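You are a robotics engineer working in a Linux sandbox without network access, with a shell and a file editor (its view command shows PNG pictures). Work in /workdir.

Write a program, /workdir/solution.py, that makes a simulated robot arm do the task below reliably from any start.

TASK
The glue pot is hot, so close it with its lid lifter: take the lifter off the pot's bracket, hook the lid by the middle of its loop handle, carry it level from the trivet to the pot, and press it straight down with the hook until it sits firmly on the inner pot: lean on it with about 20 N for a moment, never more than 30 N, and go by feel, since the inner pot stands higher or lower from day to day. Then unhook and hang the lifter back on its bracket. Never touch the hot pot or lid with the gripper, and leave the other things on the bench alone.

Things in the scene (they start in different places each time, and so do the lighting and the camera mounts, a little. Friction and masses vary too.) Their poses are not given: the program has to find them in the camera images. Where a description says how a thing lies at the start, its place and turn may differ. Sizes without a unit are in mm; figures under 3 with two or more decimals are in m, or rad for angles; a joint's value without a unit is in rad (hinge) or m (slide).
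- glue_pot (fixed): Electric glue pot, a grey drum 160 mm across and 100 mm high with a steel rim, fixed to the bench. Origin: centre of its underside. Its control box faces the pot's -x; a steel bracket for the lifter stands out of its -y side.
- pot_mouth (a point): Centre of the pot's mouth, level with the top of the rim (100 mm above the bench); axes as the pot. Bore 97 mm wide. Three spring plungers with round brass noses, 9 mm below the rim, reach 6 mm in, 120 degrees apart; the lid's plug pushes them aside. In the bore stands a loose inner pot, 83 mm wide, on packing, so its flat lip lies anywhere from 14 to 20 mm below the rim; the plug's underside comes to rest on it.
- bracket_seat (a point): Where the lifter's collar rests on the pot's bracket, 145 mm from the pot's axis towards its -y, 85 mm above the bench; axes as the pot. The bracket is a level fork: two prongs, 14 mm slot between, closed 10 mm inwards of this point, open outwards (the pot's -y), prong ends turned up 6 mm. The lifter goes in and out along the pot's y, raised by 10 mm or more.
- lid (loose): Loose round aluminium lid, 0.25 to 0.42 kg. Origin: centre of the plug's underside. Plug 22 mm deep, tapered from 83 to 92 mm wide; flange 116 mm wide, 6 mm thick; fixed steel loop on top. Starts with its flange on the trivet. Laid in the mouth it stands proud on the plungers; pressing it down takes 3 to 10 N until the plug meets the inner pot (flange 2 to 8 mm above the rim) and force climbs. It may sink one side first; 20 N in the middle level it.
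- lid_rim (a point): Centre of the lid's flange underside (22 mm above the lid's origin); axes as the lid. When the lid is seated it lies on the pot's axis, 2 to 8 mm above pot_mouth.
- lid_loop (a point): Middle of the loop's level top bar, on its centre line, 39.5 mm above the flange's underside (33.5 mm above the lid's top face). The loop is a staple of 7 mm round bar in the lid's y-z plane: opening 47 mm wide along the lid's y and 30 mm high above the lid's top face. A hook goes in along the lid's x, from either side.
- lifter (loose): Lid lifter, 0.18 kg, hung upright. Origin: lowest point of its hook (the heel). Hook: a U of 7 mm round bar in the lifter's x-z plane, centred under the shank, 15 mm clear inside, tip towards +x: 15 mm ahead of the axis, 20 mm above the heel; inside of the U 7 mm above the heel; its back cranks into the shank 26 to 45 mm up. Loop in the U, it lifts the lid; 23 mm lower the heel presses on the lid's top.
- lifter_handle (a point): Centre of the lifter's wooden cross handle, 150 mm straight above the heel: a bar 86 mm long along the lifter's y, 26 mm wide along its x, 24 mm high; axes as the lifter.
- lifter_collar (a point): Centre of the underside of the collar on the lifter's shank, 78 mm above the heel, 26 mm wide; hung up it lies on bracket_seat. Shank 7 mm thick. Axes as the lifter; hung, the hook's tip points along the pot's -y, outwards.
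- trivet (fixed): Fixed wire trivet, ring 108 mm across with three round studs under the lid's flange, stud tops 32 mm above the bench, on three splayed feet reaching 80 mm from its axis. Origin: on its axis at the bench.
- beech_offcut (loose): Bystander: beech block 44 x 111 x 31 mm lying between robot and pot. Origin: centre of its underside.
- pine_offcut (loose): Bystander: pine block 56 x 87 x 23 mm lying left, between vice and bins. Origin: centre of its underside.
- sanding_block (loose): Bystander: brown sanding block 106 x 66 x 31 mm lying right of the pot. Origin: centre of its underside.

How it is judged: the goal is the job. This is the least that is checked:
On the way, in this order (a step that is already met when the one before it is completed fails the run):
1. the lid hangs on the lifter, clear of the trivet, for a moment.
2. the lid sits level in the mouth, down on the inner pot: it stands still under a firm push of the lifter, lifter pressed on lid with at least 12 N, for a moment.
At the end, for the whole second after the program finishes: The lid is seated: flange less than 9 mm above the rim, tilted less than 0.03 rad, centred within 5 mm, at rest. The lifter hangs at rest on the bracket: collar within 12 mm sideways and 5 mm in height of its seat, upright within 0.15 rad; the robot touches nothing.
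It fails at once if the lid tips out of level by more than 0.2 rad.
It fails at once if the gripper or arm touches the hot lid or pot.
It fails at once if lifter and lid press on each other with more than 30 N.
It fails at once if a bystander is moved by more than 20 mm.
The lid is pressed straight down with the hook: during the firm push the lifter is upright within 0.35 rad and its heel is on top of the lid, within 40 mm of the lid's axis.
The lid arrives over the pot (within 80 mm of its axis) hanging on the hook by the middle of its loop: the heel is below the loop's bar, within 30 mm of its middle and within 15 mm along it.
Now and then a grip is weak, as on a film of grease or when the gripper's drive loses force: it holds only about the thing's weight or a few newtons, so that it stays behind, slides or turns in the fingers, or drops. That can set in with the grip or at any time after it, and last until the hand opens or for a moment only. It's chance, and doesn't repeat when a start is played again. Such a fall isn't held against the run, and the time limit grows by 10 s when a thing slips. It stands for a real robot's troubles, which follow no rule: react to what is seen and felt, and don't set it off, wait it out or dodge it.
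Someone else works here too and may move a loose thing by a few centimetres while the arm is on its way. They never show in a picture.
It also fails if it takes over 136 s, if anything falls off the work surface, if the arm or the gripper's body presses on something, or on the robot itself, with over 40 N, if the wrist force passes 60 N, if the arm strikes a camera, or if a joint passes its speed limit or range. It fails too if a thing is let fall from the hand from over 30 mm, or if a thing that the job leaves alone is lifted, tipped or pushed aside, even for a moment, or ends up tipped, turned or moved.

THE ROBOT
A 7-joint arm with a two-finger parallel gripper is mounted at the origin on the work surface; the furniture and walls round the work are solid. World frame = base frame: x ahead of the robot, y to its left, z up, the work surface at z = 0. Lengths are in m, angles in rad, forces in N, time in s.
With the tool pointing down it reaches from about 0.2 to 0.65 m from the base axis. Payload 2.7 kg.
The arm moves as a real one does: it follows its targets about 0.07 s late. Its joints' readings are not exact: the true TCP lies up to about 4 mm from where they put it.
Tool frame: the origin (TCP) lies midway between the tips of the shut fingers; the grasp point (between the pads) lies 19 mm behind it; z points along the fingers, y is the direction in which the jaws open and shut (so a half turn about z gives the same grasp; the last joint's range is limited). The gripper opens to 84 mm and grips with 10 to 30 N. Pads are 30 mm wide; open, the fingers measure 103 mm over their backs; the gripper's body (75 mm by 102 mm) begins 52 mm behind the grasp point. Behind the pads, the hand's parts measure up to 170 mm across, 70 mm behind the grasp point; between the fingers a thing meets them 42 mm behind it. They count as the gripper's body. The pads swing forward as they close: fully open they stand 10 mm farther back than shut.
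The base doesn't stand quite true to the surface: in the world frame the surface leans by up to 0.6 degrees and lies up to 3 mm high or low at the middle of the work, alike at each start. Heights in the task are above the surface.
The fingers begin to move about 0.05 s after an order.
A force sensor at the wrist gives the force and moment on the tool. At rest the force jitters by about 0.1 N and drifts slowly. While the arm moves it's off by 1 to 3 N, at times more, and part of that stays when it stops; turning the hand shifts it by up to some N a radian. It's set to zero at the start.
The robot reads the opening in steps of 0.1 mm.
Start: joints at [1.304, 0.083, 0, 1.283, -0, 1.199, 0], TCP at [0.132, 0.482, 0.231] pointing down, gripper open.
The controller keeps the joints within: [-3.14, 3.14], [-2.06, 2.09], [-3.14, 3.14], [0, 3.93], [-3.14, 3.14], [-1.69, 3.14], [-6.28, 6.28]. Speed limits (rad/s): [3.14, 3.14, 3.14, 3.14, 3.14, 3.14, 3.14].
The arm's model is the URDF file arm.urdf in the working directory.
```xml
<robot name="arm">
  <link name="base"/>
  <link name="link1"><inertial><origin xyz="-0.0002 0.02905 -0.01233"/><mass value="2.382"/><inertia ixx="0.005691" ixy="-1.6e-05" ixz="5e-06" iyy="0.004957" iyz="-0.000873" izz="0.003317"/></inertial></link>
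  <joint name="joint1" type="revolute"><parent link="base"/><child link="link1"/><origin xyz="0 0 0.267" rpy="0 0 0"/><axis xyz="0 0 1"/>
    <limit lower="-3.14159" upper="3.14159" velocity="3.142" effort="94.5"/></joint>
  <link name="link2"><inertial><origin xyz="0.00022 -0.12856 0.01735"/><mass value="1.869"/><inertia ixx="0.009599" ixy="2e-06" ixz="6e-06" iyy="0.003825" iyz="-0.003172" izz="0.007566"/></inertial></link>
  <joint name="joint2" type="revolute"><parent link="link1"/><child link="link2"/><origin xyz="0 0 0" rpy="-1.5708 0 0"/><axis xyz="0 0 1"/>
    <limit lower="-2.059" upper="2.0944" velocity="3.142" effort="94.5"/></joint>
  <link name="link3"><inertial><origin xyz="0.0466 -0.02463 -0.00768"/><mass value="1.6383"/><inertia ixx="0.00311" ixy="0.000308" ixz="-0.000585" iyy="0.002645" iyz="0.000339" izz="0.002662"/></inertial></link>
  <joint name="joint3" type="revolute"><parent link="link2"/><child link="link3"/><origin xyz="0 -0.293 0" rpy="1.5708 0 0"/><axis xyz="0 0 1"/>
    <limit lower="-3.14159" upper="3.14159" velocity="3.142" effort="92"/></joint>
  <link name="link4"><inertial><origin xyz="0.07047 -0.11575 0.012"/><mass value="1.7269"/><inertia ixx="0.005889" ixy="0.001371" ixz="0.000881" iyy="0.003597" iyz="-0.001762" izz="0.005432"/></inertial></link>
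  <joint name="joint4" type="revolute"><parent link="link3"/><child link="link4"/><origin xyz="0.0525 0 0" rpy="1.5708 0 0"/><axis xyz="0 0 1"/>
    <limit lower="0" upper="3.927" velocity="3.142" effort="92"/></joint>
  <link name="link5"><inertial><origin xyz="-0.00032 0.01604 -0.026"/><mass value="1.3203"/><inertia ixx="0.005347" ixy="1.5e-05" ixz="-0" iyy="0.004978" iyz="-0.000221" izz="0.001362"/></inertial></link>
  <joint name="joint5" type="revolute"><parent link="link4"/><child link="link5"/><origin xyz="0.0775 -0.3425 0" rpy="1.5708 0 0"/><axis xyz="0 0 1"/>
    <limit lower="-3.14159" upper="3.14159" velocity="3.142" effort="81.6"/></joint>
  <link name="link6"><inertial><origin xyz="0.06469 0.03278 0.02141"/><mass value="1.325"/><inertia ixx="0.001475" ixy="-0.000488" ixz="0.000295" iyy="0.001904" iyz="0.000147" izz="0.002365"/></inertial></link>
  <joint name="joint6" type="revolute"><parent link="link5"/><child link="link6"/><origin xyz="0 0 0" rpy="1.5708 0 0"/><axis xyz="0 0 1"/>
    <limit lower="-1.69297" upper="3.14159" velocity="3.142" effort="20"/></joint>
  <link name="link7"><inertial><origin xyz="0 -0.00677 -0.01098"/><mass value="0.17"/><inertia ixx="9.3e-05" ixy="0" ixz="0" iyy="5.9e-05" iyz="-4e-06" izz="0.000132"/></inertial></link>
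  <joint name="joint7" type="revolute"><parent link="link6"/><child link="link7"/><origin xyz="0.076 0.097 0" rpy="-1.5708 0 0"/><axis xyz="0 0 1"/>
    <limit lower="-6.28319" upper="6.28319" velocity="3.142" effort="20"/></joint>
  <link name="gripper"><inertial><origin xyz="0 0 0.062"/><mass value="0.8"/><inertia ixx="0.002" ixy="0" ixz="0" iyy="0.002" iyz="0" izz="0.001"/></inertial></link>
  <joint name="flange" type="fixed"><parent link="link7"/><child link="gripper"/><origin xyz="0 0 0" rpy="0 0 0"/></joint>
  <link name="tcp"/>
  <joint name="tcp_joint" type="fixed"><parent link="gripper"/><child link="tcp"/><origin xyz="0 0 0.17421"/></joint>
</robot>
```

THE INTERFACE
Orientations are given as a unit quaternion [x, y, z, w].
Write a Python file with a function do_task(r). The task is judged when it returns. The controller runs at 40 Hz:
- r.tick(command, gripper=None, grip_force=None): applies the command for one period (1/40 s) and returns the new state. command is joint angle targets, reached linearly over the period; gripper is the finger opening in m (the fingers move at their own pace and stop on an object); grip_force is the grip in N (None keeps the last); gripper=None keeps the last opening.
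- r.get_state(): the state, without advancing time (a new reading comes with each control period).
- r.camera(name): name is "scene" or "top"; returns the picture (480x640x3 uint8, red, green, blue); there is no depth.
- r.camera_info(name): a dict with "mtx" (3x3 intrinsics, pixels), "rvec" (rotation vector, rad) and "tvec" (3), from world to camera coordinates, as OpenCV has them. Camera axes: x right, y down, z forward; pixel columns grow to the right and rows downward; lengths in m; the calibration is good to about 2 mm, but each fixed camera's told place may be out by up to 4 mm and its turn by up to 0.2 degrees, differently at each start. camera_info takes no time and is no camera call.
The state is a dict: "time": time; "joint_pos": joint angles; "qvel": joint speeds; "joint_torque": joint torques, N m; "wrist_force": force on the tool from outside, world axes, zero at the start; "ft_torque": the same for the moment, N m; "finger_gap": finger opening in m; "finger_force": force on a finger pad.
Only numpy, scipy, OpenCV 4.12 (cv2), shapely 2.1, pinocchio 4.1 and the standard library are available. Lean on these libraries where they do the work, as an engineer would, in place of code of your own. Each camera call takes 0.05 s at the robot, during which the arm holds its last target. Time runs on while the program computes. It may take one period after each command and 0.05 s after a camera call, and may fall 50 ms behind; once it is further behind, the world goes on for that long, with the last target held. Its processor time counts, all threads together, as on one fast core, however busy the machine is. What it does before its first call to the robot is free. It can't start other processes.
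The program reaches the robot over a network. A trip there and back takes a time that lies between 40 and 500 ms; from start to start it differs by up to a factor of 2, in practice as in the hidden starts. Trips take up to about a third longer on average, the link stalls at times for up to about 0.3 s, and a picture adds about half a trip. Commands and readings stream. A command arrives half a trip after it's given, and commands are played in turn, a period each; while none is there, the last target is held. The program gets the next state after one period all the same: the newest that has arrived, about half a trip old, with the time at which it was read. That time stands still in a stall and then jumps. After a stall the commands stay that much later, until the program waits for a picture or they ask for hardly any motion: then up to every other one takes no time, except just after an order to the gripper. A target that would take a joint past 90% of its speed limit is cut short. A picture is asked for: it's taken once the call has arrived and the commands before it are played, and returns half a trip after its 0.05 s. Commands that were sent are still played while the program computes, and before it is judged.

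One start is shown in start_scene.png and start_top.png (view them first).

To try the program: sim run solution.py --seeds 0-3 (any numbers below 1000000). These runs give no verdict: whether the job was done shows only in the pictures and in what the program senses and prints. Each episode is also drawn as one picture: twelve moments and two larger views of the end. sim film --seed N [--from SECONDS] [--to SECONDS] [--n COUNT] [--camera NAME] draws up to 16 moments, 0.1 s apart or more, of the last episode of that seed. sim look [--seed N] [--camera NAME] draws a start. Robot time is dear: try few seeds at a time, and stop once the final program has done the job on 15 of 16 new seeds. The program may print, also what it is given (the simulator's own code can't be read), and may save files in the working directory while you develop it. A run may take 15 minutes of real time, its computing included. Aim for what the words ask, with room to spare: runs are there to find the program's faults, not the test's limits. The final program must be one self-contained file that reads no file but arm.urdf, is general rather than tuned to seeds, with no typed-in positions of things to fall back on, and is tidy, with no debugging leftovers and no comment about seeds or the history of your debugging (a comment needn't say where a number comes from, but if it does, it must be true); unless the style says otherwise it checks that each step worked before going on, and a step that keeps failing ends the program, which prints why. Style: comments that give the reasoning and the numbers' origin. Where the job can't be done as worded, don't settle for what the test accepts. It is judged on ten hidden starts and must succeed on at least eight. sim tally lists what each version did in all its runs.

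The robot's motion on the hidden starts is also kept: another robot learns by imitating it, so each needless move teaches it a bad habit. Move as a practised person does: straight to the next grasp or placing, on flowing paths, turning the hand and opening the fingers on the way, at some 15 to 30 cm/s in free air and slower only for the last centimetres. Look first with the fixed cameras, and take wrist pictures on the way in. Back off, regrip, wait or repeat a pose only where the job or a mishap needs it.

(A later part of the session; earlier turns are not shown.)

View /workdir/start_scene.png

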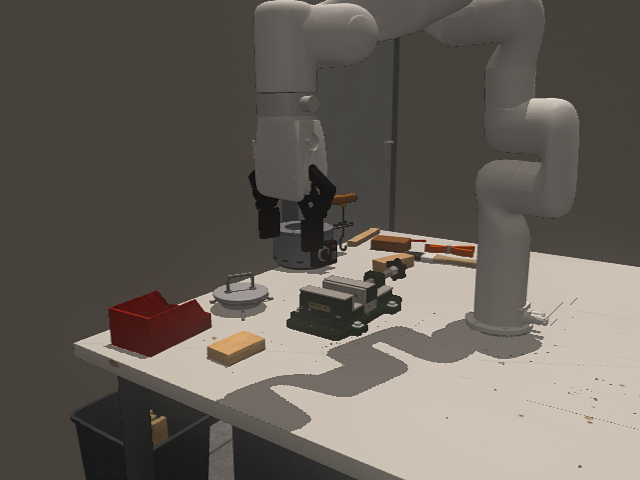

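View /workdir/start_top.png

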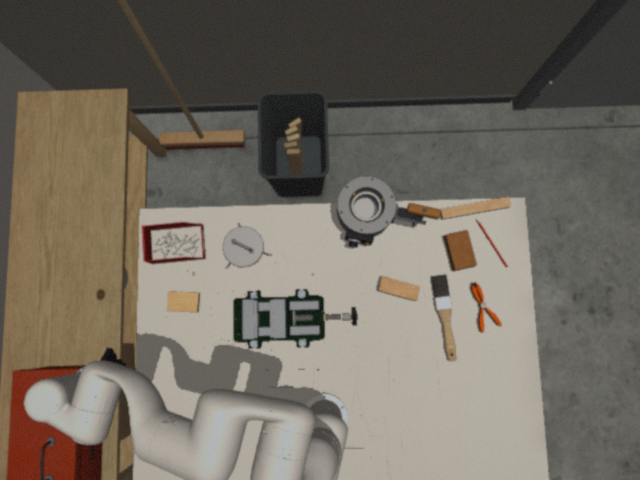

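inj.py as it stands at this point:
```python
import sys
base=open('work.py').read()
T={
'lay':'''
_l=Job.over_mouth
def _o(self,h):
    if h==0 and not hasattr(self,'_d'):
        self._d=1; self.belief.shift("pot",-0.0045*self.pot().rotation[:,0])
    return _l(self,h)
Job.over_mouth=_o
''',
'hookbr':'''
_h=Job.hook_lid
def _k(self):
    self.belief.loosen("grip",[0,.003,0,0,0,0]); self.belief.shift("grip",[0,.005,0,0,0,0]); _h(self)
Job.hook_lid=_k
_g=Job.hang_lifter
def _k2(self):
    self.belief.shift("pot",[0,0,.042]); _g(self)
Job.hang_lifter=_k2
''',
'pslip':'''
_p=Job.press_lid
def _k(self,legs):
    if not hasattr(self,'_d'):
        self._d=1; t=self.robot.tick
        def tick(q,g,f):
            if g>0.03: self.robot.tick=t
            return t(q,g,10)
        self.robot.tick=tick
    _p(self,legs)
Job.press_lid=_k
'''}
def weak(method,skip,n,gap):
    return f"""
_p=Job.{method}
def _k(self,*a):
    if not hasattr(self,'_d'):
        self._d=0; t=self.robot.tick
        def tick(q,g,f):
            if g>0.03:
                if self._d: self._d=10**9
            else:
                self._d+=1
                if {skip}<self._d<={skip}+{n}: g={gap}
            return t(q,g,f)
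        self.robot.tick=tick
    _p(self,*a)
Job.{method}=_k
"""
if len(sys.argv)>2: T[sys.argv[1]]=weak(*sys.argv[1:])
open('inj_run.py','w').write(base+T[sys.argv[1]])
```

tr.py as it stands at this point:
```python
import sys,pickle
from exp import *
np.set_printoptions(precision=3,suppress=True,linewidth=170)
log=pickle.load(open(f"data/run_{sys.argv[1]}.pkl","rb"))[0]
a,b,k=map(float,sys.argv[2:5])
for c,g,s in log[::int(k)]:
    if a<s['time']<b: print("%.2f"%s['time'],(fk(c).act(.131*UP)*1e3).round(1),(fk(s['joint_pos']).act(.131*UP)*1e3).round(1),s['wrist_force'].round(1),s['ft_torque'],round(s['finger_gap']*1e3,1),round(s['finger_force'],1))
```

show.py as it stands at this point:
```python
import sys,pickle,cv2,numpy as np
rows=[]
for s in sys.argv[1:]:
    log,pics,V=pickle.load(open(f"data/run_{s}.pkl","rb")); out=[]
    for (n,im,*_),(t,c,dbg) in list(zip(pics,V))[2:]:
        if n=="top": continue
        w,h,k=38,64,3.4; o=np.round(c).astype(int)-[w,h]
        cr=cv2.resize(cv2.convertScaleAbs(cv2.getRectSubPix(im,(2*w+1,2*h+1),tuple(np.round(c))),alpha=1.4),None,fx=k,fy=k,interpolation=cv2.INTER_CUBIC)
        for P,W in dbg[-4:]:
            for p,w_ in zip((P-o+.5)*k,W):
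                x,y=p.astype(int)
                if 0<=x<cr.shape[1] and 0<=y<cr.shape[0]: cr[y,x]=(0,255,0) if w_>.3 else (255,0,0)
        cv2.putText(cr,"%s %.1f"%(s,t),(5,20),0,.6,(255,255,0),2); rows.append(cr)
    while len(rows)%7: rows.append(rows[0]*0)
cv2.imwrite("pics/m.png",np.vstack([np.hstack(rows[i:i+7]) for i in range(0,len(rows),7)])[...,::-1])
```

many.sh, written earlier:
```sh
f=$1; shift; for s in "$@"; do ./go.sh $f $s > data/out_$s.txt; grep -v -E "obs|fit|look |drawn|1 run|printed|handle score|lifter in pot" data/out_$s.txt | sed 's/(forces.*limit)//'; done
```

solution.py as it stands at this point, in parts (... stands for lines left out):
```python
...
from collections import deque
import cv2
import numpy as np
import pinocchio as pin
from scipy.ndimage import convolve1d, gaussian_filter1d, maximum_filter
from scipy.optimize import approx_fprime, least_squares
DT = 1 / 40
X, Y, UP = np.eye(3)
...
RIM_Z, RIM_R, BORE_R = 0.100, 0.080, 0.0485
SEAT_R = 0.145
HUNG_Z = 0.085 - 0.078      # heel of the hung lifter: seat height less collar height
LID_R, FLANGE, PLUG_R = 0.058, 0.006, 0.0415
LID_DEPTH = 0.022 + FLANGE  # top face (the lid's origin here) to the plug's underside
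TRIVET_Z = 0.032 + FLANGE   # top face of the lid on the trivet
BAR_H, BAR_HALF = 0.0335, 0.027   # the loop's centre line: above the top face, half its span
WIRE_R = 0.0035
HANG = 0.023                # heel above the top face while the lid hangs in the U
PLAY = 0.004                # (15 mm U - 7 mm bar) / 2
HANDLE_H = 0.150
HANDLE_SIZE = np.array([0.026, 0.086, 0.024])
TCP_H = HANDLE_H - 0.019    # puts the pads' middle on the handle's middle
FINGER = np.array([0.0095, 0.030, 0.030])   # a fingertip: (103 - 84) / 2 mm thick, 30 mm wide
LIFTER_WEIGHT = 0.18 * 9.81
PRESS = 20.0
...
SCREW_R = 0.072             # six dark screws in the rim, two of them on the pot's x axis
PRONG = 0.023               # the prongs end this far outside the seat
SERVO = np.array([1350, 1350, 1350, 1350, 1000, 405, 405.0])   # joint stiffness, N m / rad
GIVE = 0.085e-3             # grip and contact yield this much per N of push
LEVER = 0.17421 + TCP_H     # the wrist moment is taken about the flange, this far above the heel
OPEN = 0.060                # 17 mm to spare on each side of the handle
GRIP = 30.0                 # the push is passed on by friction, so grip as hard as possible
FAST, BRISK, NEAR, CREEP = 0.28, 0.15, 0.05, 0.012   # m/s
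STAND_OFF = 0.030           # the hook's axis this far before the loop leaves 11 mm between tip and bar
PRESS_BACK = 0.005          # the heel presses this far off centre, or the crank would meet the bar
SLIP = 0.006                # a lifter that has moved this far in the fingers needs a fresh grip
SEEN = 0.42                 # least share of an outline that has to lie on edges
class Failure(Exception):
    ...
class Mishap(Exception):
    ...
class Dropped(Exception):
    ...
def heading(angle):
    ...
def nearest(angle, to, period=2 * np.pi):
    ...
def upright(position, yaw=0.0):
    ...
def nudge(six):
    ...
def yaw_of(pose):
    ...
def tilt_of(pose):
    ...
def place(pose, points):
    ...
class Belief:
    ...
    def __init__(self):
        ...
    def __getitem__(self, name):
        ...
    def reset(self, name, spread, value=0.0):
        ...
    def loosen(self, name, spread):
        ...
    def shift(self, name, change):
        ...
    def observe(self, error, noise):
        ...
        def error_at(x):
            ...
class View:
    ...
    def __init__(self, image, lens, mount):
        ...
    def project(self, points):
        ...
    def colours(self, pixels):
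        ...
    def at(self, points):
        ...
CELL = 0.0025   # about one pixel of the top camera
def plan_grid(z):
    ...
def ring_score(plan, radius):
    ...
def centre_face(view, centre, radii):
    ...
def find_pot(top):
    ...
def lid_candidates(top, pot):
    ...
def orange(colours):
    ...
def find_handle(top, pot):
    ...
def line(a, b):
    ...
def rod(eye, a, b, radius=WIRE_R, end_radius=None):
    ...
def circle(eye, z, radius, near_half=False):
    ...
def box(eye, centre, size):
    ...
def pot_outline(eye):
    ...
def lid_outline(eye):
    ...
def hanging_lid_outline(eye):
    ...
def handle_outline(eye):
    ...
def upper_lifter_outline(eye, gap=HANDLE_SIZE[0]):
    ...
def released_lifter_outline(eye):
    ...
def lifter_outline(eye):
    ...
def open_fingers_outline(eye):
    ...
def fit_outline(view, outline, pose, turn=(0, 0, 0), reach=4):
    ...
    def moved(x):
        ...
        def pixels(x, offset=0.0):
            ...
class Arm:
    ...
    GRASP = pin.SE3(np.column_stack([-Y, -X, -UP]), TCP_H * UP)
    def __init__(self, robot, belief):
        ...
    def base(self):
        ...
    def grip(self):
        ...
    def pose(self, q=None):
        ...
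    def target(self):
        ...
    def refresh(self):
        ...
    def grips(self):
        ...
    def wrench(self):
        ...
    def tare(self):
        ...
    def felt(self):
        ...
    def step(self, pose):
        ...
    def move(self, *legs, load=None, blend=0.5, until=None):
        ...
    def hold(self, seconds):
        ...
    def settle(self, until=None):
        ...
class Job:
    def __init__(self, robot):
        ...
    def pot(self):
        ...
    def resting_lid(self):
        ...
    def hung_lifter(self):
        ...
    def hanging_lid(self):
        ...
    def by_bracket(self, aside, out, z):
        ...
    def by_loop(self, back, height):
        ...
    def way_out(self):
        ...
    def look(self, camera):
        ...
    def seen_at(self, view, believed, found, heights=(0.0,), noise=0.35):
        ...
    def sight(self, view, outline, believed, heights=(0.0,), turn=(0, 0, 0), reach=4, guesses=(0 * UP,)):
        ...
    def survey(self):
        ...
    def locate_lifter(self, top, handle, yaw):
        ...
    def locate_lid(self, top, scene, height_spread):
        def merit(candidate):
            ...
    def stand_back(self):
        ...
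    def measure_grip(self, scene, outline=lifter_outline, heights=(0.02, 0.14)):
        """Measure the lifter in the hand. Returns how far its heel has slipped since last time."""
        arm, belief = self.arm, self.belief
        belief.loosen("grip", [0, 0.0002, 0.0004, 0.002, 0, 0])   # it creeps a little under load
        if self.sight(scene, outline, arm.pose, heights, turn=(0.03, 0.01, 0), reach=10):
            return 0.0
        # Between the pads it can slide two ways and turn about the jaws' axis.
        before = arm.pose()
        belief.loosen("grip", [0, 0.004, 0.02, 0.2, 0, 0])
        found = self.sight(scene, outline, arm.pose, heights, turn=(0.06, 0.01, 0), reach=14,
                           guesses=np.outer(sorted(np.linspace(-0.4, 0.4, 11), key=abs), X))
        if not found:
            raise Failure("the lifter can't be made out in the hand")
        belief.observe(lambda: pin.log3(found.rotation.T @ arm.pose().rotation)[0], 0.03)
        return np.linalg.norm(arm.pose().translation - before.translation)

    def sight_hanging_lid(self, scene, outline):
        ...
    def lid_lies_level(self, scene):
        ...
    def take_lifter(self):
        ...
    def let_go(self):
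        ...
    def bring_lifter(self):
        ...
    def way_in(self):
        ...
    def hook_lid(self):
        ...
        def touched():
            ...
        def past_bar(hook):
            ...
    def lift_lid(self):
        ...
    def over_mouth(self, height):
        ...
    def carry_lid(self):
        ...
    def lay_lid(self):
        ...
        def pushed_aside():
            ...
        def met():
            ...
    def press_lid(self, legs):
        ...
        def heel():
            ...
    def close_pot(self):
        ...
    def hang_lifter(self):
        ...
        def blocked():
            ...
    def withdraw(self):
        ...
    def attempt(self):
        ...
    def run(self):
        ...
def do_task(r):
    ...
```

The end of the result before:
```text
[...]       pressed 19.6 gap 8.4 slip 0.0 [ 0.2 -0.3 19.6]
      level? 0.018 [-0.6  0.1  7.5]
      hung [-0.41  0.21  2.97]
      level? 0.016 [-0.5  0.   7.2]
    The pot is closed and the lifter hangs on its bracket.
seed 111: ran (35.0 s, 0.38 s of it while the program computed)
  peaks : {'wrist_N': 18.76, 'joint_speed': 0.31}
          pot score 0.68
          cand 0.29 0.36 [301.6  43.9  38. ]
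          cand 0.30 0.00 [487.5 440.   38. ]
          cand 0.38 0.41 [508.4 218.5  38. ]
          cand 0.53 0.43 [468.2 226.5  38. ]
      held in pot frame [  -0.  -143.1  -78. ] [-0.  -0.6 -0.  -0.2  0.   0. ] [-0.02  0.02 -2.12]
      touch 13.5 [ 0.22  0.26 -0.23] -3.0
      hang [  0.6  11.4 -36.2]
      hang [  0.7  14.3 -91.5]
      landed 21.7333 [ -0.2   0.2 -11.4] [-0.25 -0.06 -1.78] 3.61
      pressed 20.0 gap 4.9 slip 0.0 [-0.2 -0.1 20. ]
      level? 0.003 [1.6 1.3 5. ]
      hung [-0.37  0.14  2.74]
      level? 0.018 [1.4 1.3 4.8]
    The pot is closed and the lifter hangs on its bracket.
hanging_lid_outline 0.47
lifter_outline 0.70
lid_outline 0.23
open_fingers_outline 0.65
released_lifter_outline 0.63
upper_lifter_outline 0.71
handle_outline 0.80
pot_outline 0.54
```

```bash
cd /workdir; sed -i 's/# it creeps a little under load/# it may creep a little under load/' work.py
python3 - <<'E'
s=open('inj.py').read()
s=s.replace("def weak(",'''T['moved']="""
_b=Job.bring_lifter
def _k(self):
    self.belief.shift("lid",[-.02,-.015,0,0]); _b(self)
Job.bring_lifter=_k
_l=Job.lid_lies_level
def _k2(self,s):
    r=_l(self,s) and hasattr(self,'_d'); self._d=1; return r
Job.lid_lies_level=_k2
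_h=Job.hook_lid
def _k3(self):
    self.belief.loosen("grip",[0,.003,0,0,0,0]); self.belief.shift("grip",[0,.006,0,0,0,0]); _h(self)
Job.hook_lid=_k3
"""
def weak(''')
open('inj.py','w').write(s)
E
F="base|Lid pressed|cand|score"
python3 inj.py moved; bash many.sh inj_run.py 30 | grep -vE "$F"; python3 inj.py lift_lid 2 9999 0.02605; bash many.sh inj_run.py 31| grep -vE "$F"; python3 inj.py bring_lifter 75 8 0.028; bash many.sh inj_run.py 32| grep -vE "$F"
```

```text
seed 30: ran (59.7 s, 0.53 s of it while the program computed)
  peaks : {'wrist_N': 19.58, 'joint_speed': 0.29}
    The lifter did not come up properly; gripping again.
      held in pot frame [  -3.3 -145.8  -78.7] [ 0.   1.1 -1.1 -0.3 -0.   0. ] [ 0.04  0.05 -2.01]
    The lid is not where it was; looking again.
      touch 24.425 [ 0.56  0.07 -0.26] 0.2
      hang [ -4.1 -10.   14.8]
    The lid hangs askew; setting it down to hook it nearer the middle.
      hang [-0.7 -2.3  4.2]
      hang [-0.8  3.9 -1.1]
      landed 35.1083 [ -0.3   0.1 -11.8] [-0.12  0.1  -1.61] 3.12
      pressed 21.2 gap 4.8 slip 0.0 [-1.1 -0.5 21.2]
      level? 0.01 [-1.3 -0.2  4.3]
    The lid sits askew; lifting it to lay it again.
      hang [  0.3  11.1 -26. ]
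      hang [ -0.1  24.2 -26.3]
      landed 45.6417 [ -0.1   0.1 -11.6] [-0.04  0.09 -1.61] 3.39
      pressed 20.1 gap 4.8 slip 0.0 [ 0.2 -0.5 20.1]
      level? 0.01 [-0.6  0.1  4.5]
      hung [-0.38  0.24  4.53]
      level? 0.013 [-0.9 -0.4  4.5]
    The pot is closed and the lifter hangs on its bracket.
seed 31: ran (19.16 s, 0.53 s of it while the program computed)
  peaks : {'wrist_N': 2.33, 'joint_speed': 0.32}
      held in pot frame [   0.2 -144.9  -77.7] [-0.  -0.6  0.5  0.1  0.  -0. ] [-0.02  0.01 -1.73]
      touch 15.4833 [ 0.35  0.34 -0.2 ] -0.5
    Stopped: the lifter can't be made out in the hand.
seed 32: ran (14.82 s, 0.5 s of it while the program computed)
  peaks : {'wrist_N': 3.58, 'joint_speed': 0.29}
      held in pot frame [  -3.3 -145.1  -77.7] [ 0.   2.9 -0.1  0.1 -0.4 -0. ] [ 0.72 -0.1  -1.48]
    The lifter has fallen from the fingers.
    Stopped: the lifter is not on its bracket.
```

```bash
cd /workdir; grep -B8 -A8 "did not come" data/out_30.txt; python3 tr.py 30 5.6 8 5; tail -22 data/out_31.txt; python3 tr.py 31 15.4 18 4; python3 show.py 31 30; tail -2 data/out_32.txt
```

View /workdir/pics/m.png

```text
        fit pot_outline q 0.68 [-0.8 -1.1  2.1  0.   0.   0. ]
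          obs [-0.5  0.8] 1.3 sig
        fit released_lifter_outline q 0.74 [-0.5 -0.5  0.6  0.   0.   0. ]
          obs [-0.2  0.2] 0.6 sig
        fit open_fingers_outline q 0.67 [-2.7 -2.   0.9  0.   0.   0. ]
          obs [-1.2] 0.9 sig
          obs [ 0. -0.] 0.0 sig
      look scene 7.79 [ 504.  -265.    22.8] [ 0.02  0.03 -0.14] 6.7
    The lifter did not come up properly; gripping again.
      look scene 9.27 [ 503.4 -264.6    7. ] [ 0.07  0.03 -0.3 ] 0.0
        fit pot_outline q 0.67 [-0.1 -0.2  0.4  0.   0.   0. ]
          obs [-0.1  0.1] 0.4 sig
        fit released_lifter_outline q 0.75 [-1.4 -0.9  0.   0.   0.   0. ]
          obs [-0.6 -0. ] 0.5 sig
        fit open_fingers_outline q 0.67 [ 0.  -0.   0.1  0.   0.   0. ]
          obs [-0.] 0.0 sig
          obs [ 0. -0.] 0.0 sig
6.19 [ 503.2 -265.4    5.6] [ 503.1 -265.5    5.6] [-0.3  0.1  0.2] [-0.005  0.005 -0.005] 60.0 0.0
6.32 [ 504.3 -263.6    7.4] [ 503.1 -265.5    5.6] [-0.1 -0.   0.1] [0.004 0.001 0.005] 60.0 0.0
6.44 [ 504.3 -263.5    7.4] [ 503.1 -265.4    5.6] [-0.1  0.1  0. ] [-0.004 -0.006  0.001] 60.0 0.0
6.57 [ 504.3 -263.5    7.4] [ 503.2 -265.3    5.6] [ 0.  -0.1 -0.3] [-0.009 -0.001 -0.002] 54.0 0.0
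6.68 [ 504.3 -263.5    7.5] [ 504. -264.    7.] [ 0.  -0.3 -0.8] [ 0.017 -0.009 -0.007] 36.6 0.0
6.82 [ 504.4 -263.6   10.3] [ 504.5 -263.4    7.6] [ 0.1 -0.1  0.8] [ 0.028 -0.024  0.012] 25.4 30.6
6.93 [ 504.6 -263.6   16.6] [ 504.5 -263.4    7.6] [0.  0.3 0.5] [ 0.065 -0.016  0.009] 25.4 30.5
7.07 [ 504.8 -263.7   22. ] [ 504.4 -263.5    7.6] [-0.2  0.1 -0.1] [ 0.016 -0.078  0.001] 25.8 8.6
7.18 [ 504.8 -263.7   23.1] [ 504.  -263.3    8.6] [-0.8  0.6 -1.8] [ 0.001 -0.06  -0.001] 25.8 6.6
7.87 [ 504.8 -263.7   23. ] [ 504.9 -263.8   23.2] [-0.2  0.1  0.2] [ 0.     0.01  -0.006] 25.7 6.7
7.99 [ 504.7 -263.7   20.2] [ 504.9 -263.8   23.2] [-0.3  0.2  0.3] [ 0.002  0.025 -0.013] 25.7 6.7
        fit lid_outline q 0.76 [-0.2  0.  -0.4  0.   0.  -1.8]
          obs [-0.1 -0.2] 0.4 sig
          obs [1.8] 0.0 sig
      touch 15.4833 [ 0.35  0.34 -0.2 ] -0.5
          obs [-0.5] 0.4 sig
      look scene 17.48 [539.2 156.4  68.8] [-0.05  0.02  1.53] 0.0
        fit lifter_outline q 0.42 [-12.9  -3.1 -23.8 -49.8  -6.2   0. ]
        fit lifter_outline q 0.45 [ -9.5   2.7 -30.  -31.   -2.4   0. ]
        fit lifter_outline q 0.31 [ 2.5 -8.1 27.  47.2 24.3  0. ]
        fit lifter_outline q 0.66 [ -7.1   2.8 -24.4 -39.2  18.4   0. ]
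        fit lifter_outline q 0.61 [ -8.8   1.3 -24.6   7.7  11.4   0. ]
        fit lifter_outline q 0.28 [  2.7  -6.5  23.6 -76.7  -1.7   0. ]
        fit lifter_outline q 0.30 [ 2.5 -5.9 21.9  6.9  0.8  0. ]
        fit lifter_outline q 0.37 [ -8.4  -2.5 -14.3 -17.5  -4.1   0. ]
        fit lifter_outline q 0.32 [  2.3  -5.9  21.6  29.5 -23.9   0. ]
        fit lifter_outline q 0.55 [-10.7  -1.8 -21.7 -15.5 -15.2   0. ]
        fit lifter_outline q 0.56 [-11.4  -0.5 -26.7 -18.4 -11.9   0. ]
        fit lifter_outline q 0.39 [-1.  -9.  21.8 26.6 -4.7  0. ]
          obs [ -1.2 -12.3  -3.4 -11.4] 6.3 sig
    Stopped: the lifter can't be made out in the hand.
seed 31 drawn, picture: /workdir/pics/film_103_31.png
1 run
15.46 [535.9 151.   42.5] [537.7 152.4  41.9] [-0.3 -0.  -1.9] [ 0.015  0.013 -0.007] 25.3 31.1
15.56 [535.9 151.   42.6] [537.1 152.   42.1] [ 0.6  1.1 -1.9] [ 0.167 -0.228 -0.002] 25.3 31.1
15.66 [536.  151.1  43.1] [536.4 151.5  42.2] [ 0.   0.4 -1.9] [ 0.157 -0.225 -0.001] 25.3 31.1
15.75 [536.5 151.4  44.8] [536.  151.2  42.3] [ 0.6  0.5 -1.8] [ 0.169 -0.295  0.003] 25.3 31.1
15.85 [537.3 151.8  47.5] [536.  151.2  42.3] [ 0.7  0.6 -1.9] [ 0.186 -0.284 -0.006] 25.3 31.1
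15.96 [538.2 152.3  50.4] [536.  151.2  42.3] [ 0.6  0.4 -1.9] [ 0.18  -0.276 -0.002] 25.3 31.1
16.05 [539.  152.7  53.2] [535.9 151.2  42.3] [ 0.   0.7 -1.6] [ 0.109 -0.107 -0.   ] 26.0 3.1
16.16 [539.5 153.   56. ] [535.7 151.2  42.6] [ 0.2  0.2 -2.3] [ 0.092 -0.109  0.005] 26.0 2.5
16.26 [539.7 153.1  58.8] [535.9 151.3  44. ] [-0.1  0.5 -1.2] [ 0.022 -0.015  0.002] 26.0 0.6
16.36 [539.9 153.2  61.5] [536.7 151.7  46.6] [-0.8  0.9 -2.4] [ 0.037 -0.041 -0.002] 26.0 1.0
16.46 [540.1 153.3  64.3] [537.7 152.2  49.6] [-0.5  0.2 -1.8] [ 0.024 -0.023 -0.005] 26.0 0.7
16.57 [540.3 153.3  66.5] [538.6 152.7  52.7] [-0.2 -0.3 -1.3] [ 0.013 -0.002 -0.008] 26.0 0.4
16.66 [540.4 153.3  67.6] [539.3 153.   55.6] [ 0.5 -0.2 -0.2] [ 0.02  -0.004 -0.006] 26.0 0.0
16.76 [540.4 153.3  67.7] [539.7 153.1  58.5] [-0.1 -0.5 -0.2] [ 0.011 -0.002 -0.01 ] 26.0 0.0
seed 32 drawn, picture: /workdir/pics/film_104_32.png
1 run
```

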